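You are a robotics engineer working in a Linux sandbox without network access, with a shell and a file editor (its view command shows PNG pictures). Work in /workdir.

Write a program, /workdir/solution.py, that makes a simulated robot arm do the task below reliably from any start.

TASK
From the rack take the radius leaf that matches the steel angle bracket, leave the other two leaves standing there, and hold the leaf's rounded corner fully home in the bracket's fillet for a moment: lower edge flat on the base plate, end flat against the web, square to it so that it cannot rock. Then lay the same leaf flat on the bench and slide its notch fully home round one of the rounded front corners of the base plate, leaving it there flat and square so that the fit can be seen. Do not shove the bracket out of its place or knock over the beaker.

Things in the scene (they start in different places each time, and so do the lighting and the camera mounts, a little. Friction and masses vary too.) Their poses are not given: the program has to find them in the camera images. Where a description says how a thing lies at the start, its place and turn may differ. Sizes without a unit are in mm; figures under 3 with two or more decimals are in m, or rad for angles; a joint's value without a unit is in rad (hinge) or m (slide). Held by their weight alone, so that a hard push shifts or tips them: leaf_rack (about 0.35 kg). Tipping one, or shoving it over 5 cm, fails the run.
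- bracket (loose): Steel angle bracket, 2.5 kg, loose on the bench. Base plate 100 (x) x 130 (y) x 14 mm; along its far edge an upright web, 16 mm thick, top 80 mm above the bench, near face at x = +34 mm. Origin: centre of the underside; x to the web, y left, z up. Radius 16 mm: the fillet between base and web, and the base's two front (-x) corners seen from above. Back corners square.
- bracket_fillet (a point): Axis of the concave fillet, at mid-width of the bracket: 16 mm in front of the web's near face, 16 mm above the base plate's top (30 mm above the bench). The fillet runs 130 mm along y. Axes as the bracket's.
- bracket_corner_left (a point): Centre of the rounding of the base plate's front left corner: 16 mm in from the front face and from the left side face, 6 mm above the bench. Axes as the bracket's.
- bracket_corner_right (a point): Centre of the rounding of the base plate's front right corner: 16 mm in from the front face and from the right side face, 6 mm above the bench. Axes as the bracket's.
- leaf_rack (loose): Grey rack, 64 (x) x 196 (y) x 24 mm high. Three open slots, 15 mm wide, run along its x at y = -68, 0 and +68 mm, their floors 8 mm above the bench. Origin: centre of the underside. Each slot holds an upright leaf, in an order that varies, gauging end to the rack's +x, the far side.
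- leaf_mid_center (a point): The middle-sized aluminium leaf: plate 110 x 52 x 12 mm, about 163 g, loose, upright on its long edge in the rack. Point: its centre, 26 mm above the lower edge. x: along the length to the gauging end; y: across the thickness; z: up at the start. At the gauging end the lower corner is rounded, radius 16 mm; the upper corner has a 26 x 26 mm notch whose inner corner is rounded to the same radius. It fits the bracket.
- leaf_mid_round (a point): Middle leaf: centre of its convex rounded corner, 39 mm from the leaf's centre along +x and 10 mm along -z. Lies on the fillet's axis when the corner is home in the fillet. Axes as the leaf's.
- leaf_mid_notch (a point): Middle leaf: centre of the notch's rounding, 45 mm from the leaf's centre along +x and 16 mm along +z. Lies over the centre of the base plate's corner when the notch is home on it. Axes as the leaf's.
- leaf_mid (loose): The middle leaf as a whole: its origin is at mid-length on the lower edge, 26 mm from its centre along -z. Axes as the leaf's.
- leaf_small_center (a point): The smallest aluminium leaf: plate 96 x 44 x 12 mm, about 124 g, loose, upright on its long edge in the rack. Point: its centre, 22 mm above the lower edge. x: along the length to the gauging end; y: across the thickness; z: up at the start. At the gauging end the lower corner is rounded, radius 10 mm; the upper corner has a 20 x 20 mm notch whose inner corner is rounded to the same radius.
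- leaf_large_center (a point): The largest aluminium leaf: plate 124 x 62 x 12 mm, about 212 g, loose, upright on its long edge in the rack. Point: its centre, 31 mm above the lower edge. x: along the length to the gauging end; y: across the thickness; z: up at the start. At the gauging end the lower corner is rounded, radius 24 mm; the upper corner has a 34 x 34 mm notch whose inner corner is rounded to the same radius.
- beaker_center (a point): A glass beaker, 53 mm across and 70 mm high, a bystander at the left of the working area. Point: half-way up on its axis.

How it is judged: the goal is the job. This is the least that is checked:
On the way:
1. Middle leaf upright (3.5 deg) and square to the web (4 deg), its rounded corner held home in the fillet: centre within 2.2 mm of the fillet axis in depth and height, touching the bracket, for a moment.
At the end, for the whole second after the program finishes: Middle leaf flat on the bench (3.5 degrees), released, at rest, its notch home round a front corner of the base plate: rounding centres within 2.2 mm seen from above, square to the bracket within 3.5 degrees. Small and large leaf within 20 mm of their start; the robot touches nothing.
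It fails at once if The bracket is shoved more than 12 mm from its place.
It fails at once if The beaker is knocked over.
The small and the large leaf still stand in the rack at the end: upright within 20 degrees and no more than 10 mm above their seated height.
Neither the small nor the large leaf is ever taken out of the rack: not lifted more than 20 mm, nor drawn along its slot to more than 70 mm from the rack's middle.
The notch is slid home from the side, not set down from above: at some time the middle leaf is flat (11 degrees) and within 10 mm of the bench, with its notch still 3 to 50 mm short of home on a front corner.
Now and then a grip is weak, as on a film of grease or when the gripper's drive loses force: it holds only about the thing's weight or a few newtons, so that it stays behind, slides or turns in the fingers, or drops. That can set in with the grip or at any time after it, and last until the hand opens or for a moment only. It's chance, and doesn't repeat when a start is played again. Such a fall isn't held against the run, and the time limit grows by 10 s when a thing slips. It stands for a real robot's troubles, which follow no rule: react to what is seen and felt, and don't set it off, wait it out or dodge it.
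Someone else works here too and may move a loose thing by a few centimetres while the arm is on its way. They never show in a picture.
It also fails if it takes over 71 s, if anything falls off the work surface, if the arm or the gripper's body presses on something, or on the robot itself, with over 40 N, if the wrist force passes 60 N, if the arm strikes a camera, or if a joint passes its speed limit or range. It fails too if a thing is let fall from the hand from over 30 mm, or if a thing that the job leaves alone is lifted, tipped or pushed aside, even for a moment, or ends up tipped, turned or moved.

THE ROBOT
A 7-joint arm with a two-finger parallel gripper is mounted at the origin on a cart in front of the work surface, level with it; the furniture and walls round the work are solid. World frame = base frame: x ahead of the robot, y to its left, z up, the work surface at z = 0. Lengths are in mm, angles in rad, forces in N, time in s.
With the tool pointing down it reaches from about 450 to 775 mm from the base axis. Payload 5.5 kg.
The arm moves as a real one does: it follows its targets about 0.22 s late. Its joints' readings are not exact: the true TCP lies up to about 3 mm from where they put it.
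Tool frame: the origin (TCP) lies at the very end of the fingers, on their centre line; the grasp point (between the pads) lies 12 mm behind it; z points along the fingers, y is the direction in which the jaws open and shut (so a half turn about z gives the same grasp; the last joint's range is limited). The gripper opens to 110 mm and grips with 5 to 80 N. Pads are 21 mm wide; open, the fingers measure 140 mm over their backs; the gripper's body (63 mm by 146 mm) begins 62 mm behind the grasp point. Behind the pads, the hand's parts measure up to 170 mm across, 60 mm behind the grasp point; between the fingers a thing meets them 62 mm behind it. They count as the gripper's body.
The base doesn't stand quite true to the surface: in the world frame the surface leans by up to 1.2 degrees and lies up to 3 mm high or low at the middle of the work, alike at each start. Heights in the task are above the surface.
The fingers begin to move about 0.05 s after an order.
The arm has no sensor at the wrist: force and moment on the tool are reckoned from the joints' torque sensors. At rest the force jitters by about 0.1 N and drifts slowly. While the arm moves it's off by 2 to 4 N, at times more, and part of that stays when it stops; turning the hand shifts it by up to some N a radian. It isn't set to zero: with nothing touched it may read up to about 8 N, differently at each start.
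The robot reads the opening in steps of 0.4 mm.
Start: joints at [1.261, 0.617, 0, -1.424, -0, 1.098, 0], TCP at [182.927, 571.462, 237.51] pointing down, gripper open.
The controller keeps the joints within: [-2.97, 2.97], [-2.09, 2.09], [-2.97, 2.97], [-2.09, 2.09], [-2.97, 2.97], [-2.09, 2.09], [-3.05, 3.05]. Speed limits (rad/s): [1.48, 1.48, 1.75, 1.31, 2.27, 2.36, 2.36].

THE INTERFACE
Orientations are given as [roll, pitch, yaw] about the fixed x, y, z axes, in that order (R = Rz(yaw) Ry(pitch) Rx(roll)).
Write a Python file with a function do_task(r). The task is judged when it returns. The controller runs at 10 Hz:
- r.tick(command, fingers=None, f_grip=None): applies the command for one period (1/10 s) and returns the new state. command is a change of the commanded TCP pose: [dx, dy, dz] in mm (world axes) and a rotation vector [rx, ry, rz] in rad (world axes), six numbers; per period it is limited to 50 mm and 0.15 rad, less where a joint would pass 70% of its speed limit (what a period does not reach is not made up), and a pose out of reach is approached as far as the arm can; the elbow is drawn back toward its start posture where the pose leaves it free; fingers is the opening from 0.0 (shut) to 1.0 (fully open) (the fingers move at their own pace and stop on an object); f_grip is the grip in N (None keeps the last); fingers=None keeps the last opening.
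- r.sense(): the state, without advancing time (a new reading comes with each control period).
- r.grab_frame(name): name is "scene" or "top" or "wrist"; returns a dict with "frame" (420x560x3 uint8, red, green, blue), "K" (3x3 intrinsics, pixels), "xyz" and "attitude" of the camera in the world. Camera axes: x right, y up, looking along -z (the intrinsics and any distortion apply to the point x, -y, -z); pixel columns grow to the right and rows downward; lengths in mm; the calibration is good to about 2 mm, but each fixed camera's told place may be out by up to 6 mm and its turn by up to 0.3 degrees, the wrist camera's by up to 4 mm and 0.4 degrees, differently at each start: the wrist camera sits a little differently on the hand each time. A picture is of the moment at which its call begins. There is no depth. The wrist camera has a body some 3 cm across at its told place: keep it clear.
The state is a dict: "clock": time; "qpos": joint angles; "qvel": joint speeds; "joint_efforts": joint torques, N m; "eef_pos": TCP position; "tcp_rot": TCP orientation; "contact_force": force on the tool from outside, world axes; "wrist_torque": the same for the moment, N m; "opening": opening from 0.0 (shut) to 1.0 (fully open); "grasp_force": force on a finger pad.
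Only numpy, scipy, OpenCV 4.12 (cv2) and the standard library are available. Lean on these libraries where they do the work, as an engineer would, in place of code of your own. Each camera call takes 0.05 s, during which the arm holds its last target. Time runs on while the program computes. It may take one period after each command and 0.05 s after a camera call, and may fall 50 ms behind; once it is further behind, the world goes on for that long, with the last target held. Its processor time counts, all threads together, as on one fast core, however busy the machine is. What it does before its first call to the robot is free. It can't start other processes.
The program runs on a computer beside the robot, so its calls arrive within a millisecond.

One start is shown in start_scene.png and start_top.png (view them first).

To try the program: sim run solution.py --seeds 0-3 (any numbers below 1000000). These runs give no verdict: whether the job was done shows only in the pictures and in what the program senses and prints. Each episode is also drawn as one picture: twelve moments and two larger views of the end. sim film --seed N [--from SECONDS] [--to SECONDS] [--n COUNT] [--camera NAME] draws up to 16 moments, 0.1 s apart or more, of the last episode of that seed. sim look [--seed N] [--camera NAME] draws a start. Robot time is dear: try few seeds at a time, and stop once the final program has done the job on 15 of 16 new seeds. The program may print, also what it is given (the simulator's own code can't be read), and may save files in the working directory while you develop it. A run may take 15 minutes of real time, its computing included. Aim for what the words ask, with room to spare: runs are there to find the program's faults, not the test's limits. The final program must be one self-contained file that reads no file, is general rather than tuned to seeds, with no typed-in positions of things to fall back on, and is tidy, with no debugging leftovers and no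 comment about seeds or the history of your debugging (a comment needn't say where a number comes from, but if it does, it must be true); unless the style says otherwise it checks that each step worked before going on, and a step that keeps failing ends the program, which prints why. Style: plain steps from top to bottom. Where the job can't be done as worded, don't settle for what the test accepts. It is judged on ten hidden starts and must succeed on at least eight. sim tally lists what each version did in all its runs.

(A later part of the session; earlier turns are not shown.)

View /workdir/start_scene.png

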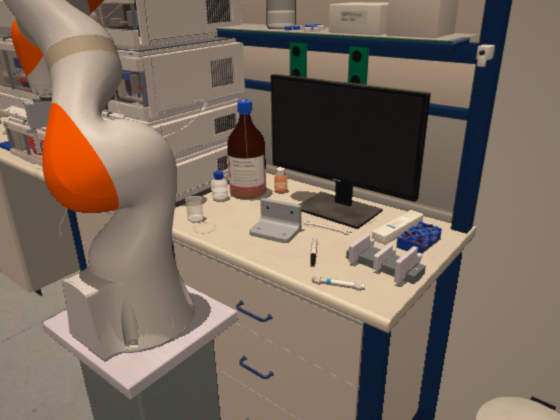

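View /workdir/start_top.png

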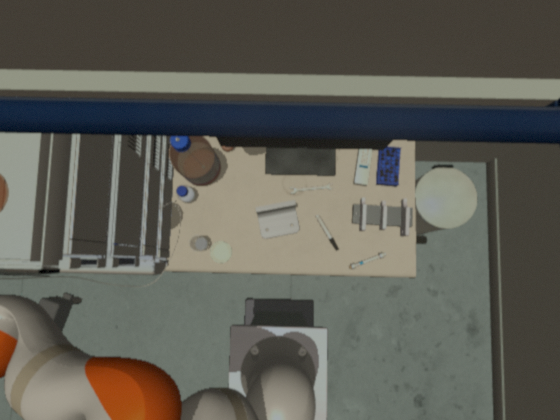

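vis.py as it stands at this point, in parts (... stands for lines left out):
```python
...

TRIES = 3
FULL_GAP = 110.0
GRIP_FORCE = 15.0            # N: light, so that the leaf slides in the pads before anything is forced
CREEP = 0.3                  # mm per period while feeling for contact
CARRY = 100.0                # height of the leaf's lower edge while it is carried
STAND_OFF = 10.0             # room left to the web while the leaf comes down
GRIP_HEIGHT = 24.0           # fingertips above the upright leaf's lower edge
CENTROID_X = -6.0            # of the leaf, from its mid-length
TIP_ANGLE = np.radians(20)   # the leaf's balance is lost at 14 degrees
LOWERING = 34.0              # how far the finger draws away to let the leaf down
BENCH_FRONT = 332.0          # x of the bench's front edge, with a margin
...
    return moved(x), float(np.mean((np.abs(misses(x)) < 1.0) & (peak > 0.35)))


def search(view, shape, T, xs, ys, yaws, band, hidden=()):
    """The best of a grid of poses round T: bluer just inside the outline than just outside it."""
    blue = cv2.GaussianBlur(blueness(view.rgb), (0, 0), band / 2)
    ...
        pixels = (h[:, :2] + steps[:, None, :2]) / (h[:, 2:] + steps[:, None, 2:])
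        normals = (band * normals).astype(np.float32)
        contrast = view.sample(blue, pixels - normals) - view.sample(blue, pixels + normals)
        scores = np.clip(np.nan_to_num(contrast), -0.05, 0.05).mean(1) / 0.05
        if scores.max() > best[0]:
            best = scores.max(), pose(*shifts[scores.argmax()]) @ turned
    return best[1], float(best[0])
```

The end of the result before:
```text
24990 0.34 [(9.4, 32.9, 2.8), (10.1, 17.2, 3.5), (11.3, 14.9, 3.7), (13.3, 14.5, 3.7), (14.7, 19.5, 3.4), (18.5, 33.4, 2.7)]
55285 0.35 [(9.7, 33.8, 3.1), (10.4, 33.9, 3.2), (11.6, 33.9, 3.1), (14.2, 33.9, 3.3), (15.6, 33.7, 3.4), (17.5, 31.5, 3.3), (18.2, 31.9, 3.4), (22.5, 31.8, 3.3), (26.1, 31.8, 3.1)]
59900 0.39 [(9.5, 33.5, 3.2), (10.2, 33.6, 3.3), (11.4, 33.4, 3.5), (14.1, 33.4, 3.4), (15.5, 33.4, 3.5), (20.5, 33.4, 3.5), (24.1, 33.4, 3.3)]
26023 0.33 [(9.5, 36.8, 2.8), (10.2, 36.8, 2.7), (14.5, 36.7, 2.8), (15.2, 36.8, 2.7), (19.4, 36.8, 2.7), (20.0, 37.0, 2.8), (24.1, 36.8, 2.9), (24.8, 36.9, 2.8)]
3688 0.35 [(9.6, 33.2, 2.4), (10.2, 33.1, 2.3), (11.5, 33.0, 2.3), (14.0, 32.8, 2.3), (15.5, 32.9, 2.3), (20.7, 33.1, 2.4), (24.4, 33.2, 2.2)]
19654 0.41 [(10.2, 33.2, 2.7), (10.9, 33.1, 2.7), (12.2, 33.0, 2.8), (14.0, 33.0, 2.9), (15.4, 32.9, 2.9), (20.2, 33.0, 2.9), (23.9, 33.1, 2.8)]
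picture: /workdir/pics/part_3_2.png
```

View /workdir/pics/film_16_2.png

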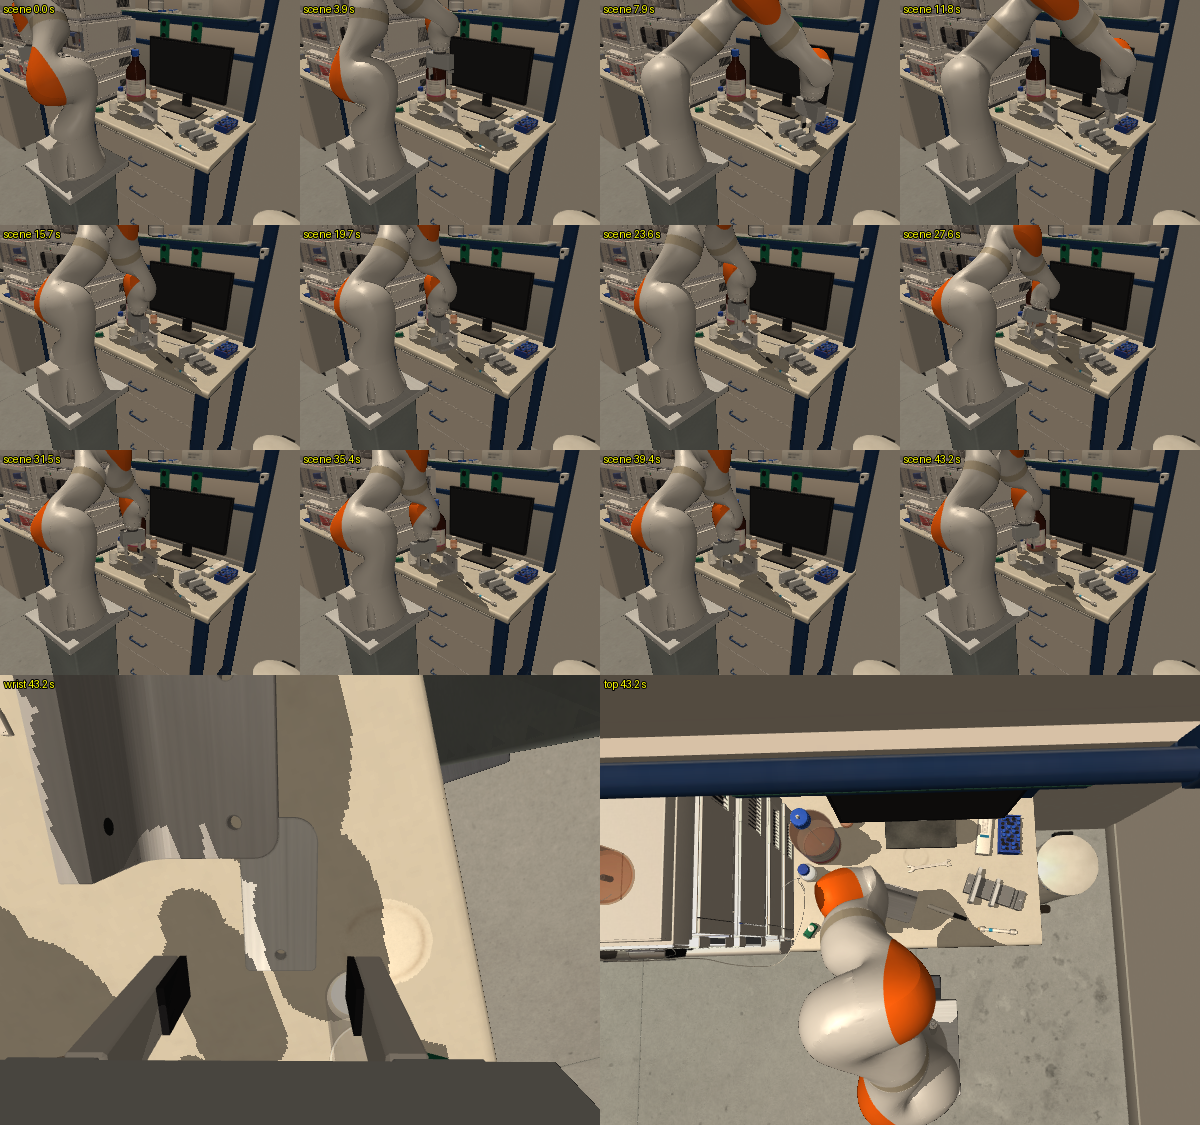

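```bash
cd /workdir; python3 - <<'E'
s=open('vis.py').read()
s=s.replace("GRIP_FORCE = 15.0            # N: light, so that the leaf slides in the pads before anything is forced\n",
"""LIGHT_GRIP = 12.0            # N: the leaf turns or slides in the pads before anything is forced
FIRM_GRIP = 50.0             # N: for turning the leaf by a corner
PRESS = 9.0                  # N: more than turns the leaf in a light grip, so it must be lying level
""")
s=s.replace("TIP_ANGLE =","FLAT_GAP = 66.0              # jaws round the flat leaf's 52 mm\nTIP_ANGLE =")
a=s.index("RUN_UP =");b=s.index("BODY =")
s=s[:a]+'''RUN_UP = pose(x=-6, z=-6)        # from a home: where the slide starts
LAY_DOWN = pose(x=-13, z=-9)     # from a home: the nearest place to lay the leaf


def patch(xs, zs):
    return box(np.arange(xs[0], xs[1] + 1, 4), [0], np.arange(zs[0], zs[1] + 1, 4))


# What a flat leaf and the fingers beside it cover of the bench, and the underside of the hand.
SLIDING = np.vstack([patch((-55, 29), (0, 52)), patch((31, 55), (0, 26)), patch((-20, 0), (-24, 76))])
LAYING = np.vstack([SLIDING, patch((-55, 55), (-10, -2)), patch((-20, 0), (-34, -26))])
RAISING = np.vstack([LAYING, patch((-85, 59), (40, 72))])
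'''+s[b:]
s=s.replace("def search(view, shape, T, xs, ys, yaws, band, hidden=()):","def search(view, shape, T, xs, ys, yaws, band, hidden=(), either_way=False):")
s=s.replace("        scores = np.clip(np.nan_to_num(contrast), -0.05, 0.05).mean(1) / 0.05\n","        contrast = np.clip(np.nan_to_num(contrast) / 0.05, -1, 1)\n        scores = (np.minimum(2 * np.abs(contrast), 1) if either_way else contrast).mean(1)\n")
open('vis.py','w').write(s)

s=open('main.py').read()
s=s.replace(">= 420 + margin and",">= 418 and").replace("def reachable(T, margin=0.0)","def reachable(T)")
s=s.replace("FULL_GAP, GRIP_FORCE)","FULL_GAP, self.grip_force)").replace("        self.gripped = 0.0\n\n    @property","        self.grip_force, self.gripped, self.mark = LIGHT_GRIP, 0.0, 0.0\n\n    @property")
s=s.replace("def grip(self, width):","def grip(self, width, force=LIGHT_GRIP):").replace('''        self.jaws(0)
        if abs(self.gap - width) < 3:
            self.gripped = width
        log('grip', self.gap)  #DEV
        return bool(self.gripped)
''','''        self.grip_force = force
        self.jaws(0)
        log('grip', self.gap)  #DEV
        if abs(self.gap - width) > 3:
            raise Dropped
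        self.gripped = self.gap
''').replace("def touch(self, direction, travel, force=3.0)","def touch(self, direction, travel, force)")
a=s.index("    def room(self)");b=s.index("# ---------------------------------------------------------------- the steps")
s=s[:a]+'''    def measure_room(self):
        """For each cell, the distance to anything, and to anything that may be tall."""
        def draw(mask, points):
            cv2.fillConvexPoly(mask, cv2.convexHull(self.cell(points)[:, ::-1].copy()), 1)

        low = cv2.morphologyEx(self.taken.astype(np.uint8), cv2.MORPH_OPEN, np.ones((2, 2)))
        draw(low, apply(self.rack, box((-64, 64), (-98, 98), [0])))
        tall = cv2.morphologyEx(low, cv2.MORPH_OPEN, cv2.getStructuringElement(cv2.MORPH_ELLIPSE, (13, 13)))
        draw(tall, apply(self.bracket, BRACKET[1]))
        self.dbg = low, tall, self.bracket  #DEV
        self.to_any, self.to_tall = (self.CELL * cv2.distanceTransform(1 - mask, cv2.DIST_L2, 5)
                                     for mask in (low, tall))

    def cell(self, points):
        cells = np.round((points[:, :2] - self.ORIGIN) / self.CELL)
        return np.clip(cells, 0, np.array(self.CELLS) - 1).astype(np.int32)

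    def to_bracket(self, points):
        return (np.abs(apply(inv(self.bracket), points)[:, :2]) - (50, 65)).max(1).min()

    def crowding(self, leaf, footprint, hands):
        """A cost for working on a flat leaf here, with the hand in these poses."""
        def tightness(distances):
            return 2 * max(0.0, 12 - distances.min(initial=12)) ** 2 + 20 * np.sum(distances < 2)

        if apply(leaf, [CENTROID_X, 0, 26])[0] < BENCH_FRONT + 20 or not all(map(reachable, hands)):
            return np.inf
        points = apply(leaf, footprint)
        body = np.vstack([apply(hand, BODY) for hand in hands])
        body = body[body[:, 2] < self.height + 84]
        return (tightness(self.to_any[tuple(self.cell(points).T)])
                + tightness(self.to_tall[tuple(self.cell(body).T)] + 3)
                + max(0.0, BENCH_FRONT - points[:, 0].min()))


# ---------------------------------------------------------------- grasps and places


def is_flat(leaf):
    return abs(leaf[2, 1]) > 0.7


def down_face(leaf):
    """+1 if a flat leaf lies on its +y face, else -1."""
    return -np.sign(leaf[2, 1])


def lying(x, y, z, yaw, face):
    """A flat leaf with its centre here."""
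    return pose(x, y, z, -face * np.pi / 2, 0, yaw) @ pose(z=-26)


def raised(leaf, angle):
    """A flat leaf turned up on its lower edge."""
    face = down_face(leaf)
    return leaf @ pose(y=6 * face, roll=face * angle) @ pose(y=-6 * face)


def upright_grasp(leaf, lean):
    return leaf @ pose(CENTROID_X, 0, GRIP_HEIGHT, pitch=lean)


def flat_grasp(leaf, lean):
    """The hand across the width of a flat leaf, its fingertips just clear of the bench."""
    x, y, z = apply(leaf, [-10, 0, 26])
    return pose(x, y, z - 2.5 + 10.5 * abs(np.sin(lean)), 0, lean, heading(leaf))


def end_grasp(leaf):
    """The hand between a flat leaf's back end and its notch, leaning over its upper edge."""
    x, y, z = apply(leaf, [-13, 0, 46])
    return pose(x, y, z + 2.5, 0, np.radians(35), heading(leaf) + down_face(leaf) * np.pi / 2)


def least_lean(grasp, leaves):
    """The smallest lean of the hand about its jaws that reaches the leaf in all these poses."""
    for lean in np.radians([0, -5, 5, -10, 10, -15, 15, -20, 20]):
        if all(reachable(grasp(leaf, lean)) for leaf in leaves):
            return lean
    return None


def plan_corner(bench, held=None, face=None):
    """Choose the corner, the way round it and the place to lay the leaf with the most room.

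    Give the upright leaf's pose in the hand, or the face that it already lies on.
    Returns the home pose and the laying pose, both in the bracket's frame."""
    bench.measure_room()
    options = []
    for home in HOMES:
        slide = [bench.bracket @ home, bench.bracket @ home @ RUN_UP]
        lean = least_lean(flat_grasp, slide)
        if lean is None or face not in (None, down_face(home)):
            continue
        cost = max(bench.crowding(leaf, SLIDING, [flat_grasp(leaf, lean)]) for leaf in slide) + 40 * abs(lean)
        log('  home', home, cost, lean)  #DEV
        if held is None:
            options.append((cost, home, None))
            continue
        for dx, dz in itertools.product((0, -15, -30, -50, -80, 25), (0, -15, 15, -30, 30, -55, 55, 80)):
            detour = cost + 3 * np.hypot(dx, dz) ** 0.5
            if any(option[0] <= detour for option in options):
                continue
            spot = home @ LAY_DOWN @ pose(x=dx, z=dz)
            leaf = bench.bracket @ spot
            lean = least_lean(flat_grasp, [leaf, *slide])
            if lean is None or ((dx or dz) and bench.to_bracket(apply(leaf, LAYING)) < 7):
                continue
            hand = raised(leaf, np.pi / 2 - TIP_ANGLE) @ inv(held)
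            hands = hand, pose(*(LOWERING * leaf[:3, 2])) @ hand, flat_grasp(leaf, lean)
            options.append((detour + bench.crowding(leaf, LAYING, hands), home, spot))
    cost, home, spot = min(options, key=lambda option: option[0], default=(np.inf, None, None))
    _w(('map', *bench.dbg, home, spot)); log('plan', cost, home, spot if spot is None else inv(home @ LAY_DOWN) @ spot)  #DEV
    if cost > NO_ROOM:
        raise Failure("neither front corner of the bracket is free and within reach")
    return home, spot


def plan_raising(bench, leaf):
    """The nearest place with room to stand a flat leaf up; its own place, if that will do."""
    def cost(spot):
        standing = raised(spot, np.pi / 2)
        hands = [end_grasp(spot), standing @ inv(spot) @ end_grasp(spot), upright_grasp(standing, 0)]
        if abs(heading(spot)) > 1.2 or bench.to_bracket(apply(spot, RAISING)) < 6:
            return np.inf
        return bench.crowding(spot, RAISING, hands)

    bench.measure_room()
    log('raise here', cost(leaf))  #DEV
    if cost(leaf) < 100:
        return leaf
    spots = [lying(x, y, bench.height + 6, np.arctan2(y, x), down_face(leaf))
             for x in range(400, 581, 20) for y in range(-320, 241, 20)]
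    costs = [cost(spot) + 0.2 * np.linalg.norm(spot[:3, 3] - leaf[:3, 3]) for spot in spots]
    log('raise at', min(costs), spots[np.argmin(costs)])  #DEV
    if min(costs) > NO_ROOM:
        raise Failure("there is no room to stand the fallen leaf up")
    return spots[np.argmin(costs)]


'''+s[b:]
a=s.index("def see_upright")
s=s[:a]+'''def see_upright(view, leaf, reach):
    leaf, score = slide_match(view, SIZES[1], leaf, reach)
    leaf, quality = fit(view, LEAF_EDGES, leaf, [1, 3, 0, 0, 0, 0.03], strength=any_edge, reaches=(6, 3, 2))
    log('upright', leaf, score, quality); show(view, [(LEAF_EDGES, leaf)])  #DEV
    if score < 0.3:
        raise Dropped
    return leaf


def pad_cover(arm, view):
    """How far up the black left pad the upright leaf reaches, roughly in mm."""
    edge = box(np.linspace(-7, 3, 8), [6], [20])
    pixels, lower = (view.project(apply(arm.hand, edge - [0, 0, drop])) for drop in (0, 1))
    offsets, _ = find_edges(view, pixels, np.tile([1.0, 0.0], (8, 1)), 9, black_edge)
    return 20 - np.median(offsets) / (lower - pixels)[:, 0].mean()


def grip_upright(arm, leaf):
    """Close on a standing leaf; returns its pose in the hand."""
    arm.grip(12)
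    arm.mark = pad_cover(arm, arm.look())
    held = inv(arm.hand) @ leaf
    return pose(held[0, 3], 0, held[2, 3], pitch=rotvec(held)[1])


def slipped(arm, view):
    log('cover', pad_cover(arm, view) - arm.mark, arm.state['grasp_force'])  #DEV
    return abs(pad_cover(arm, view) - arm.mark) > 2.0


def pick_upright(arm, bench, leaf):
    """Take the standing leaf by its middle and lift it to carrying height; returns its pose in the hand."""
    racked = (np.abs((inv(bench.rack) @ leaf)[:2, 3]) < (60, 90)).all()
    for _ in range(TRIES + 1):
        lean = least_lean(upright_grasp, [leaf, bench.bracket @ IN_FILLET @ pose(x=-30)])
        if lean is None:
            raise Failure("the leaf or the fillet is out of reach")
        arm.go(pose(z=52) @ upright_grasp(leaf, lean), gap=46)
        view, rack = arm.look(), bench.rack
        if racked and bench.see_rack(view) and not close(rack, bench.rack, 6, 0.05):
            shift = bench.rack @ inv(rack)
            leaf = pose(z=-shift[2, 3]) @ shift @ leaf
            bench.see_clutter(view)
            continue
        leaf = see_upright(view, leaf, 8)
        arm.go(upright_grasp(leaf, lean), 150)
        held = grip_upright(arm, leaf)
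        gripped = arm.target
        for lift in (12, CARRY - leaf[2, 3]):
            arm.go(pose(z=lift) @ gripped, 180)
            if slipped(arm, arm.look()):
                break
        else:
            return held
        print("The leaf slipped as it was lifted: setting it back.")
        arm.go(gripped, 60)
        arm.jaws(46)
    raise Failure("the leaf cannot be lifted: it keeps slipping or being moved")


def regrip_on_plate(arm, home, held):
    """Stand the leaf on the base plate, let it settle, and take it afresh."""
    print("The leaf gives way in the fingers: gripping it again on the base plate.")
    along, _, up = (inv(home) @ arm.hand @ held)[:3, 3]
    leaf = home @ pose(x=-STAND_OFF if up > 20 else min(along, 0.0))
    if up > 20:
        arm.go(pose(z=30) @ leaf @ inv(held), 120)
    if up > 1:
        arm.go(pose(z=1) @ leaf @ inv(held), 35)
    arm.jaws(24)
    arm.go(upright_grasp(leaf, -rotvec(held)[1]), 60)
    return grip_upright(arm, leaf)


def seat_in_fillet(arm, home):
    """Press the leaf level on the plate, slide it up to the web and press again. True if all was felt."""
    if not arm.touch(DOWN, 9, PRESS):
        return False
    arm.move(pose(z=0.4) @ arm.target)
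    arm.tick()
    return arm.touch(home[:3, 0], 7, 2.5) and arm.touch(DOWN, 3, PRESS)


def gauge_fillet(arm, bench, held):
    """Hold the rounded corner home in the fillet; returns the leaf's pose in the hand."""
    for _ in range(TRIES):
        above = pose(z=CARRY - 14) @ bench.bracket @ IN_FILLET @ pose(x=-STAND_OFF)
        arm.go(in_reach(above @ inv(held)))
        view, bracket, leaf = arm.look(), bench.bracket, placed(arm.hand @ held, LEAF)
        if bench.see_bracket(view, leaf):
            bench.see_clutter(view, leaf)
            if close(bracket, bench.bracket, 10, 0.08):
                break
    else:
        raise Failure("the bracket is not to be seen from above the fillet")

    steady = not slipped(arm, view)
    for _ in range(TRIES):
        if not steady:
            held = regrip_on_plate(arm, bench.bracket @ IN_FILLET, held)
        arm.go(bench.bracket @ IN_FILLET @ pose(-5, 0, 4) @ inv(held), 130)
        view = arm.look()
        if not bench.see_bracket(view, placed(arm.hand @ held, LEAF)):
            raise Failure("the bracket is not to be seen from close by")
        home = bench.bracket @ IN_FILLET
        steady = not slipped(arm, view)
        if steady:
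            arm.go(home @ pose(-3.5, 0, 2) @ inv(held))
            steady = seat_in_fillet(arm, home)
        along, _, up = (inv(home) @ arm.hand @ held)[:3, 3]
        log('FILLET', steady, along, up)  #DEV
        steady = steady and abs(along) < 2.5
        if steady:
            for _ in range(8):
                arm.tick()
            arm.mark = pad_cover(arm, arm.look())
            log('hold', arm.state['contact_force']); bench.see_bracket(arm.look(), placed(arm.hand @ held, LEAF), False)  #DEV
            held = held @ pose(-along, 0, -up)
            arm.move(home @ pose(-6, 0, 2) @ inv(held), 60)
            return held
    raise Failure("the leaf does not go home in the fillet")


def lay_flat(arm, bench, held):
    """Stand the leaf leaning on one pad and draw that finger away, so that it lowers the leaf."""
    for _ in range(TRIES):
        home, spot = plan_corner(bench, held)
        leaf = bench.bracket @ spot
        leaning = raised(leaf, np.pi / 2 - TIP_ANGLE) @ inv(held)
        arm.rise(CARRY + 12)
        arm.move(pose(z=CARRY - 12) @ leaning)
        arm.go(pose(z=28) @ leaning, 200)
        view, bracket, hidden = arm.look(), bench.bracket, placed(arm.hand @ held, LEAF)
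        bench.see_bracket(view, hidden, whole=False)
        if close(bracket, bench.bracket, 6, 0.06):
            break
        bench.see_clutter(view, hidden)
    else:
        raise Failure("the bracket does not stay in its place")
    arm.go(pose(z=2) @ leaning, 35 if slipped(arm, view) else 120)
    arm.touch(DOWN, 4, 3.0)
    for gap in np.linspace(15, 44, 8):
        arm.tick(gap=gap)
    tip = apply(arm.target, [0, 22 * down_face(leaf), 0])
    arm.move(pose(*(LOWERING * leaf[:3, 2])) @ pose(z=bench.height + 15 - tip[2]) @ arm.target, 30)
    for _ in range(3):
        arm.tick()
    arm.move(pose(z=15) @ arm.target)
    return leaf, home


def see_flat(view, bench, leaf):
    """The flat leaf, and the bracket from the same picture so that the camera's errors cancel."""
    if np.linalg.norm((inv(bench.bracket) @ leaf)[:2, 3]) < 200:
        bench.see_bracket(view, placed(leaf, LEAF), whole=False)
    if leaf[2, 3] > bench.height + 10:
        leaf, quality = fit(view, LEAF, leaf, [4, 0, 4, 0, 0.05, 0], strength=any_edge)
        log('flat high', leaf, quality); show(view, [(LEAF, leaf)])  #DEV
    else:
        leaf = pose(z=bench.height + 6 - leaf[2, 3]) @ leaf
        leaf, quality = track(view, LEAF, leaf, [4, 0, 4, 0, 0.05, 0], placed(bench.bracket, BRACKET), 24)
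    if quality < 0.4:
        raise Dropped
    return leaf


def hover_flat(arm, bench, leaf, goals):
    """Look at the flat leaf from just above it; returns it and a lean that reaches the goals too."""
    lean = least_lean(flat_grasp, [leaf, *goals])
    if lean is None:
        raise Failure("the flat leaf or its goal is out of reach")
    arm.go(pose(z=40) @ flat_grasp(leaf, lean), gap=FLAT_GAP)
    return see_flat(arm.look(), bench, leaf), lean


def grip_flat(arm, bench, leaf, lean):
    """Close on the flat leaf's width; returns its pose in the hand."""
    grasp = flat_grasp(leaf, lean)
    arm.go(pose(z=20) @ grasp, 150)
    if leaf[2, 3] > bench.height + 10:
        # It rests on something that a finger may meet, so feel the way down.
        arm.go(pose(z=7) @ grasp, 60)
        if arm.touch(DOWN, 7, 3.0):
            arm.go(pose(z=1) @ arm.target)
    else:
        arm.go(grasp, 80)
    arm.grip(52)
    return inv(arm.hand) @ see_flat(arm.look(), bench, leaf)


def carry_flat(arm, bench, held, goal):
    """Lift the gripped flat leaf over and set it down; returns its pose in the hand."""
    lift = pose(z=20 if close(arm.hand @ held, goal, 45, 0.2) else CARRY - 15)
    arm.move(lift @ arm.target, 150)
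    arm.move(lift @ goal @ inv(held), 200)
    arm.go(pose(z=1.5) @ goal @ inv(held), 130)
    arm.touch(DOWN, 4, 4.0)
    return inv(arm.hand) @ see_flat(arm.look(), bench, goal)


def push_home(arm, bench, held, home):
    """Slide the gripped leaf to just short of the corner by sight, and the rest by touch."""
    height = arm.hand[2, 3] + 0.3
    for short in (4, 1.5):
        hand = bench.bracket @ home @ pose(x=-short, z=-short) @ inv(held)
        hand[2, 3] = height
        arm.go(hand, 40)
        held = inv(arm.hand) @ see_flat(arm.look(), bench, arm.hand @ held)
    goal = bench.bracket @ home
    for axis in (2, 0):
        arm.touch(goal[:3, axis], 2.7, 1.2)
    return arm.hand @ held


def slide_home(arm, bench, leaf, home):
    """Slide the flat leaf's notch round the corner, let go, and check the fit from above."""
    for attempt in range(TRIES + 1):
        leaf, lean = hover_flat(arm, bench, leaf, [bench.bracket @ home, bench.bracket @ home @ RUN_UP])
        goal = bench.bracket @ home
        along, _, across = apply(inv(goal) @ leaf, NOTCH) - NOTCH
        log('CORNER', along, across, np.degrees(rotvec(inv(goal) @ leaf)[1]))  #DEV
        if attempt and min(along, across) > -1.0 and close(leaf, goal, 3, np.radians(1.8)):
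            return
        if attempt == TRIES:
            break
        held = grip_flat(arm, bench, leaf, lean)
        in_line = -35 < along < 2 and -30 < across < 2 and close(leaf, goal, 50, 0.2)
        if not in_line or leaf[2, 3] > bench.height + 10:
            held = carry_flat(arm, bench, held, goal @ RUN_UP)
        leaf = push_home(arm, bench, held, home)
        arm.jaws(FLAT_GAP)
        arm.rise(bench.height + 25, 150)
    raise Failure("the notch does not go home on the corner")


def find_dropped(arm, bench, slot):
    """Look from above for the leaf near where it left the hand: lying flat, or still standing."""
    x, y, _ = arm.hand[:3, 3]
    yaw = heading(arm.hand)
    arm.jaws(min(arm.gap + 30, FULL_GAP))
    arm.rise(CARRY + 30)
    arm.go(in_reach(pose(min(x, 530) - 10, min(y, 190), 200)), gap=FULL_GAP)
    view = arm.look()
    near_bracket = bench.to_bracket(np.array([[x, y, 0]])) < 80
    others = placed(bench.rack, LOADED_RACK)
    found = []
    for face, height in itertools.product((-1, 1), (6, 20) if near_bracket else (6,)):
        hidden = others + (placed(bench.bracket, BRACKET) if height == 6 else [])
        rough, score = search(view, LEAF, lying(x, y, bench.height + height, 0, face), span(140, 5),
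                              span(140, 5), span(np.pi, 0.12), 4, hidden, either_way=height > 6)
        leaf, quality = fit(view, LEAF, rough, [4, 0, 4, 0, 0.06, 0], hidden, any_edge)
        log('fallen?', face, height, leaf, score, quality); show(view, [(LEAF, leaf)])  #DEV
        if score > 0.35 and quality > 0.5:
            found.append((quality + 0.3 * score, leaf))
    if found:
        leaf = max(found, key=lambda option: option[0])[1]
        bench.see_clutter(view, ignore=placed(leaf, LEAF))
        return leaf
    below = pose(x, y, bench.height + 14 * (bench.to_bracket(np.array([[x, y, 0]])) < 0), yaw=yaw)
    places = [bench.rack @ slot] + [below @ pose(y=side) for side in span(20, 4)]
    leaf, score = max((slide_match(view, SIZES[1], place, 25) for place in places), key=lambda m: m[1])
    log('standing?', leaf, score); show(view, [(LEAF_EDGES, leaf)])  #DEV
    if score < 0.45:
        raise Failure("the leaf is lost: it is neither lying flat nor standing near where it fell")
    return leaf


def stand_up(arm, bench, leaf):
    """Turn a fallen leaf upright, holding it between its back end and its notch."""
    spot = plan_raising(bench, leaf)
    if spot is not leaf:
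        leaf, lean = hover_flat(arm, bench, leaf, [spot])
        held = carry_flat(arm, bench, grip_flat(arm, bench, leaf, lean), spot)
        leaf = arm.hand @ held
        arm.jaws(FLAT_GAP)
        arm.rise(CARRY - 15)
    arm.move(pose(z=CARRY - 25) @ end_grasp(leaf), gap=104)
    arm.go(pose(z=25) @ end_grasp(leaf))
    leaf = see_flat(arm.look(), bench, leaf)
    arm.go(end_grasp(leaf), 80)
    arm.grip(84, FIRM_GRIP)
    held, standing = inv(arm.hand) @ leaf, raised(leaf, np.pi / 2)
    for angle in np.radians([0, 30, 60, 90]):
        arm.move(pose(z=12) @ raised(leaf, angle) @ inv(held))
    arm.go(pose(z=3) @ standing @ inv(held), 60)
    arm.touch(DOWN, 7, 3.0)
    arm.jaws(104)
    arm.move(pose(z=35) @ arm.target)
    return standing


def do_task(r):
    arm = Arm(r)
    try:
        top = View(r.grab_frame("top"))
        arm.calibrate()
        bench = Bench(top)
        survey_bracket(arm, bench)
        leaf = choose_leaf(arm, bench)
        slot, gauged = inv(bench.rack) @ leaf, False
        for _ in range(TRIES):
            try:
                if is_flat(leaf) and not gauged:
                    leaf = stand_up(arm, bench, leaf)
                if is_flat(leaf):
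                    home, _ = plan_corner(bench, face=down_face(leaf))
                else:
                    held = pick_upright(arm, bench, leaf)
                    if not gauged:
                        held, gauged = gauge_fillet(arm, bench, held), True
                    leaf, home = lay_flat(arm, bench, held)
                slide_home(arm, bench, leaf, home)
                break
            except Dropped:
                print("The leaf is not where the hand had it: looking for it.")
                log('DROPPED')  #DEV
                leaf = find_dropped(arm, bench, slot)
        else:
            raise Failure("the leaf keeps being lost")
        arm.go(in_reach(pose(z=80) @ arm.target))
        print("Done: the leaf was gauged in the fillet and lies home on a front corner.")
    except Failure as why:
        print("Stopped:", why)
'''
s=s.replace('''    def see_clutter(self, view, hidden=()):
        """Mark what does not have the bench's colour, except the bracket and what is hidden."""''','''    def see_clutter(self, view, hidden=(), ignore=()):
        """Mark what does not have the bench's colour, but for the bracket and the parts to ignore."""''').replace("view.mask(placed(self.bracket, BRACKET), 6)","view.mask(placed(self.bracket, BRACKET) + list(ignore), 6)")
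s=s.replace("        self.taken = np.zeros(self.CELLS, bool)\n","        self.taken = np.zeros(self.CELLS, bool)\n        self.to_any = self.to_tall = None\n")
open('main.py','w').write(s)
s=open('vis.py').read()
s=s.replace("DOWN = np","NO_ROOM = 700.0              # a crowding cost that means something lies in the way\nDOWN = np")
open('vis.py','w').write(s)
s=open('maps.py').read().replace("FOOTPRINT","SLIDING");open('maps.py','w').write(s)
E
sh build.sh; sim run run1.py --seeds 0,11,20,13 > o.txt; grep -v 'track 7.* \(0.9\|1.0\)' o.txt
```

```text
seed 0: ran (39.14 s, 0.84 s of it while the program computed)
  peaks (forces smoothed over 0.04 s; joint_speed as a share of its limit): {'wrist_N': 24.24, 'joint_speed': 0.49}
  printed:
    tag 057303
    0.1 cal [-1.88 -0.97  2.43  0.    0.    0.01] 0.87
    0.3 top [444.   129.     0.     0.     0.     6.88] 0.92 [ 511.  -130.     0.     0.     0.    27.5] 0.64
    6.2 rack [ 505.79 -123.85   -0.13    0.      0.     24.63] 0.63 0.98
    6.2 sizes [0.69 0.35 0.33 0.38 0.73 0.45 0.23 0.49 0.72] [1.45 2.14 1.63]
    7.5 rack [ 505.29 -124.99    0.49    0.      0.     24.64] 0.56 0.83
    7.5 upright [ 502.9  -126.46    7.87    0.      0.     24.78] 0.64 0.71
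    8.9 grip 11.91
    9.6 cover 0.33 12.0
    10.9 cover 0.1 12.0
    12.8 cover -0.35 12.0
    14.3 cover -0.22 12.0
    16.6   touch [ 0.  0. -1.] 4.19 [ 0.    0.02 -0.03  0.27 14.46 27.61 20.66]
    18.7   touch [0.98 0.17 0.  ] 4.25 [-0.26 -0.41 -0.09  0.11  2.99  4.86  2.8 ]
    19.2   touch [ 0.  0. -1.] 0.18 [ 0.   -0.85  0.53 14.19 26.8  20.81]
    19.2 FILLET True 0.69 -2.1
    20.0 hold [ 2.95 -3.22  4.66]
    20.4   home [-79. -91.   6. -90.   0.   0.] 31.84 0.26
    20.4   home [-76. -94.   6.  90.   0.  90.] 1620.47 -0.26
    20.4   home [-79.  91.   6.  90.   0.   0.] inf 0.17
    20.4   home [-76.  94.   6. -90.   0. -90.] 23.04 0.0
    20.4 plan 57.12 [-76.  94.   6. -90.   0. -90.] [0. 0. 0. 0. 0. 0.]
    23.7 cover -0.05 12.0
    25.9   touch [ 0.  0. -1.] 2.59 [-0.25 -0.45 -0.14  1.03  6.9  11.48 10.06]
    29.9 track 7 [338.21 218.51   6.37 -90.     0.   -80.13] 0.6
    29.9 CORNER -11.22 -10.17 -0.33
    31.9 grip 51.75
    32.0 track 7 [338.25 219.82   6.37 -90.     0.   -80.31] 0.68
    33.0 track 7 [345.12 212.27   6.37 -90.    -0.   -80.34] 0.72
    33.6 track 7 [348.23 209.8    6.37 -90.    -0.   -80.07] 0.73
    34.5   touch [0.99 0.17 0.  ] 1.46 [0.13 0.18 0.02 0.27 2.69 4.63 3.16]
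    35.2   touch [ 0.17 -0.99  0.  ] 0.94 [-0.17 -0.2  -0.34 -0.42  0.85  4.15  3.07]
    36.7 track 7 [349.99 207.63   6.37 -90.01   0.01 -79.91] 0.68
    36.7 CORNER 1.28 -0.22 -0.53
    Done: the leaf was gauged in the fillet and lies home on a front corner.
seed 11: ran (22.4 s, 0.6 s of it while the program computed)
  peaks (forces smoothed over 0.04 s; joint_speed as a share of its limit): {'wrist_N': 26.66, 'joint_speed': 0.48}
  printed:
    tag 049806
    0.1 cal [-2.97 -0.98 -0.34 -0.02 -0.    0.02] 0.87
    0.3 top [416.   171.     0.     0.     0.    13.75] 0.97 [ 532.   -256.      0.      0.      0.    -20.63] 0.59
    6.3 rack [ 535.94 -250.07    0.4     0.      0.    -19.38] 0.68 0.98
    6.3 sizes [0.61 0.4  0.44 0.35 0.62 0.33 0.24 0.36 0.69] [1.43 1.92 1.31]
    7.6 rack [ 535.2  -249.95    1.3     0.      0.    -19.36] 0.66 0.78
    7.6 upright [ 535.8  -249.97    8.4     0.      0.    -19.3 ] 0.64 0.69
    9.0 grip 11.91
    9.7 cover -0.3 12.0
    11.0 cover -0.44 12.0
    13.9 track 7 [422.82 171.81  -1.52   0.     0.    15.52] 0.69
    13.9 cover -0.36 12.0
    15.3 track 7 [423.46 171.76  -0.48   0.     0.    15.86] 0.79
    15.3 cover 0.32 12.0
    17.6   touch [ 0.  0. -1.] 4.18 [-0.46 -0.47 -0.52  6.94 22.14 25.29 16.89]
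    19.2   touch [0.96 0.27 0.  ] 3.11 [-0.2  -0.22 -0.01 -0.12  2.63  4.46  2.87]
    19.9   touch [ 0.  0. -1.] 0.43 [ 0.   -0.74 -0.27  6.97 22.79 26.94 19.97]
    19.9 FILLET True -0.41 -2.19
    20.7 hold [-4.67  1.97  3.59]
    20.8 track 7 [423.38 171.8   -0.48   0.     0.    15.86] 0.83
    21.1   home [-79. -91.   6. -90.   0.   0.] 41.47 0.26
    21.1   home [-76. -94.   6.  90.   0.  90.] 718.47 -0.26
    21.1   home [-79.  91.   6.  90.   0.   0.] inf 0.17
    21.1   home [-76.  94.   6. -90.   0. -90.] inf 0.0
    21.1 plan 776.39 [-76. -94.   6.  90.   0.  90.] [-80.   0.  80.   0.   0.   0.]
    Stopped: neither front corner of the bracket is free and within reach
seed 20: ran (52.82 s, 1.07 s of it while the program computed)
  peaks (forces smoothed over 0.04 s; joint_speed as a share of its limit): {'wrist_N': 27.44, 'joint_speed': 0.48}
  printed:
    tag 058402
    0.1 cal [ 0.44  0.08  2.66 -0.01  0.    0.01] 0.97
    0.3 top [437.   171.     0.     0.     0.    34.38] 1.0 [ 434.  -214.     0.     0.     0.    27.5] 0.5
    6.3 rack [ 430.54 -207.21   -0.89    0.      0.     26.95] 0.55 0.99
    6.3 sizes [0.29 0.35 0.55 0.64 0.31 0.26 0.34 0.79 0.67] [1.66 1.26 1.98]
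    7.8 rack [ 428.97 -208.29   -2.44    0.      0.     26.88] 0.34 0.92
    7.8 upright [ 396.33 -148.79    7.11    0.      0.     26.65] 0.54 0.48
    9.2 grip 11.91
    9.9 cover 0.02 12.0
    11.2 cover -0.27 12.0
    13.2 track 7 [436.56 177.28  -1.46   0.     0.    35.4 ] 0.82
    13.2 cover -0.12 12.0
    14.7 cover -0.39 12.0
    16.6   touch [ 0.  0. -1.] 3.3 [ 0.77  0.61  0.29  0.2   9.9  22.07 16.78]
    18.6   touch [0.81 0.59 0.  ] 3.93 [0.26 0.09 0.35 1.74 4.06 5.88 3.77]
    19.1   touch [ 0.  0. -1.] 0.22 [ 0.   -0.77  0.01 11.04 22.9  17.6 ]
    19.1 FILLET True 0.37 -1.27
    20.0 hold [ 3.75 -1.34  9.23]
    20.4   home [-79. -91.   6. -90.   0.   0.] 1051.49 0.09
    20.4   home [-76. -94.   6.  90.   0.  90.] 151.12 0.0
    20.4   home [-79.  91.   6.  90.   0.   0.] inf 0.26
    20.4 plan 168.49 [-76. -94.   6.  90.   0.  90.] [-30.   0.  15.   0.   0.   0.]
    23.7 cover 1.11 12.0
    25.5   touch [ 0.  0. -1.] 1.31 [ 0.03 -0.11 -0.27  2.48  7.8  13.06 10.11]
    29.4 track 7 [438.56 176.96  -0.29   0.     0.    36.35] 0.86
    29.4 track 7 [460.9   23.91   5.71  90.     0.   125.7 ] 0.65
    29.4 CORNER -42.99 3.79 -0.65
    31.4 grip 51.75
    31.5 track 7 [460.35  23.82   5.71  90.     0.   125.45] 0.65
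    34.0   touch [ 0.  0. -1.] 2.14 [-0.24 -0.07  0.03  0.13 20.31 27.77 21.52]
    34.1 track 7 [431.79  47.87   5.71  90.     0.   126.29] 0.73
    34.6 track 7 [438.56 176.96  -0.29   0.     0.    36.68] 0.88
    34.6 track 7 [432.45  50.55   5.71  90.    -0.   126.5 ] 0.74
    35.3 track 7 [433.71  53.38   5.71  90.    -0.   126.87] 0.69
    36.1   touch [0.8 0.6 0. ] 1.3 [ 0.07 -0.17 -0.26 -0.45  1.11  3.04  1.92]
    37.0   touch [-0.6  0.8  0. ] 1.3 [-0.16 -0.5  -0.39  0.17  3.53  5.82  4.17]
    38.4 track 7 [438.65 176.84  -0.29   0.     0.    37.02] 0.79
    38.4 track 7 [433.41  55.38   5.7   90.01   0.02 126.86] 0.74
    38.4 CORNER 0.07 -1.18 -0.16
    40.4 grip 51.75
    40.6 track 7 [433.22  54.77   5.71  90.     0.02 126.68] 0.59
    41.2 track 7 [433.11  50.92   5.71  90.01   0.   126.55] 0.74
    41.8 track 7 [433.45  53.78   5.71  90.    -0.   126.84] 0.68
    42.6   touch [0.8 0.6 0. ] 1.23 [0.1  0.12 0.45 0.75 2.14 4.19 3.  ]
    43.3   touch [-0.6  0.8  0. ] 0.76 [-0.31 -0.59 -0.54 -0.33  2.9   5.58  4.09]
    44.8 track 7 [438.69 176.83  -0.29   0.     0.    37.01] 0.81
    44.8 track 7 [433.4   55.36   5.7   90.01   0.02 126.82] 0.67
    44.8 CORNER 0.05 -1.19 -0.18
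    46.8 grip 51.75
    47.0 track 7 [432.37  55.93   5.7   90.01   0.02 126.55] 0.63
    47.7 track 7 [433.48  50.16   5.71  90.    -0.   126.69] 0.72
    48.3 track 7 [438.74 177.04  -0.29   0.     0.    36.71] 0.88
    48.3 track 7 [433.83  53.24   5.7   90.    -0.   126.85] 0.67
    49.1   touch [0.8 0.6 0. ] 1.23 [0.39 0.31 0.54 0.42 2.34 4.31 3.35]
    50.0   touch [-0.6  0.8  0. ] 1.47 [-0.46 -0.3  -0.32 -0.39  1.51  3.89  3.07]
    51.5 track 7 [438.68 176.91  -0.29   0.     0.    36.94] 0.79
    51.5 track 7 [433.4   55.39   5.7   90.01   0.02 126.84] 0.63
    51.5 CORNER -0.03 -1.17 -0.1
    Stopped: the notch does not go home on the corner
seed 13: ran (40.54 s, 0.69 s of it while the program computed)
  peaks (forces smoothed over 0.04 s; joint_speed as a share of its limit): {'wrist_N': 25.24, 'joint_speed': 0.49}
  printed:
    tag 048264
    0.1 cal [ 0.33 -1.81  2.78 -0.03 -0.   -0.02] 0.97
    0.3 top [514.     3.     0.     0.     0.   -20.63] 0.46 [ 532.   -207.      0.      0.      0.    -13.75] 0.72
    4.5 track 7 [505.73   5.13  -0.01   0.     0.   -18.84] 0.89
    6.2 rack [ 527.27 -205.78    0.53    0.      0.    -13.05] 0.69 0.97
    6.2 sizes [0.7  0.3  0.31 0.4  0.63 0.35 0.16 0.46 0.69] [1.4  2.02 1.5 ]
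    7.5 rack [ 526.08 -206.42   -0.21    0.      0.    -13.23] 0.65 0.8
    7.5 upright [ 530.08 -206.83    8.53    0.      0.    -12.92] 0.64 0.57
    8.9 grip 11.91
    9.6 cover -0.0 11.99
    10.8 cover 0.04 11.99
    12.6 track 7 [504.84   4.25  -0.32   0.     0.   -18.79] 0.74
    12.6 cover -0.22 11.99
    14.2 track 7 [504.77   3.71   0.8    0.     0.   -18.77] 0.69
    14.2 cover -0.14 11.99
    16.3   touch [ 0.  0. -1.] 3.85 [ 0.11 -0.06  0.27  4.91 20.85 25.85 18.34]
    18.6   touch [ 0.95 -0.32  0.  ] 4.87 [0.41 0.26 0.44 0.65 3.6  5.51 3.46]
    19.1   touch [ 0.  0. -1.] 0.2 [ 0.   -0.6  -0.04 11.91 23.7  18.46]
    19.1 FILLET True 1.35 -1.71
    20.0 hold [-2.15  8.92 11.56]
    20.0 track 7 [505.27   3.39   0.8    0.     0.   -18.81] 0.72
    20.3   home [-79. -91.   6. -90.   0.   0.] 1774.98 0.17
    20.3   home [-76. -94.   6.  90.   0.  90.] 362.0 0.0
    20.3   home [-79.  91.   6.  90.   0.   0.] 448.0 0.0
    20.3   home [-76.  94.   6. -90.   0. -90.] 32.0 0.0
    20.3 plan 51.37 [-76.  94.   6. -90.   0. -90.] [ -0.   0. -30.   0.   0.   0.]
    23.7 cover 0.04 12.0
    25.8   touch [ 0.  0. -1.] 2.29 [-0.09 -0.15  0.01  1.62  7.    8.93  7.63]
    29.5 track 7 [504.85   3.31   0.8    0.     0.   -18.78] 0.79
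    29.6 track 7 [ 428.58  141.83    6.8   -90.      0.   -109.16] 0.69
    29.6 CORNER -12.31 -41.1 0.38
    31.6 grip 51.75
    31.6 track 7 [ 428.8   141.87    6.8   -90.      0.   -109.27] 0.84
    33.8   touch [ 0.  0. -1.] 1.32 [ 0.05  0.18 -0.06 -0.29 10.03 20.53 16.1 ]
    33.9 track 7 [505.     2.89   0.8    0.     0.   -18.8 ] 0.73
    33.9 track 7 [ 459.28  124.2     6.8   -90.      0.   -108.64] 0.81
    34.4 track 7 [504.99   2.84   0.8    0.     0.   -18.79] 0.8
    34.4 track 7 [ 460.8   121.74    6.8   -90.     -0.   -108.9 ] 0.86
    35.0 track 7 [505.     3.2    0.8    0.     0.   -18.92] 0.81
    35.9   touch [ 0.95 -0.32  0.  ] 1.46 [ 0.05  0.1  -0.14  0.17  2.69  4.91  3.45]
    36.7   touch [-0.32 -0.95  0.  ] 1.05 [-0.46 -0.29 -0.31 -0.22  3.59  4.71  3.49]
    38.1 track 7 [504.44   3.07   0.8    0.     0.   -19.26] 0.82
    38.1 CORNER 0.35 -0.39 -0.57
    Done: the leaf was gauged in the fillet and lies home on a front corner.
seed 0 drawn, picture: /workdir/pics/film_20_0.png
seed 11 drawn, picture: /workdir/pics/film_20_11.png
seed 13 drawn, picture: /workdir/pics/film_20_13.png
seed 20 drawn, picture: /workdir/pics/film_20_20.png
4 run
```

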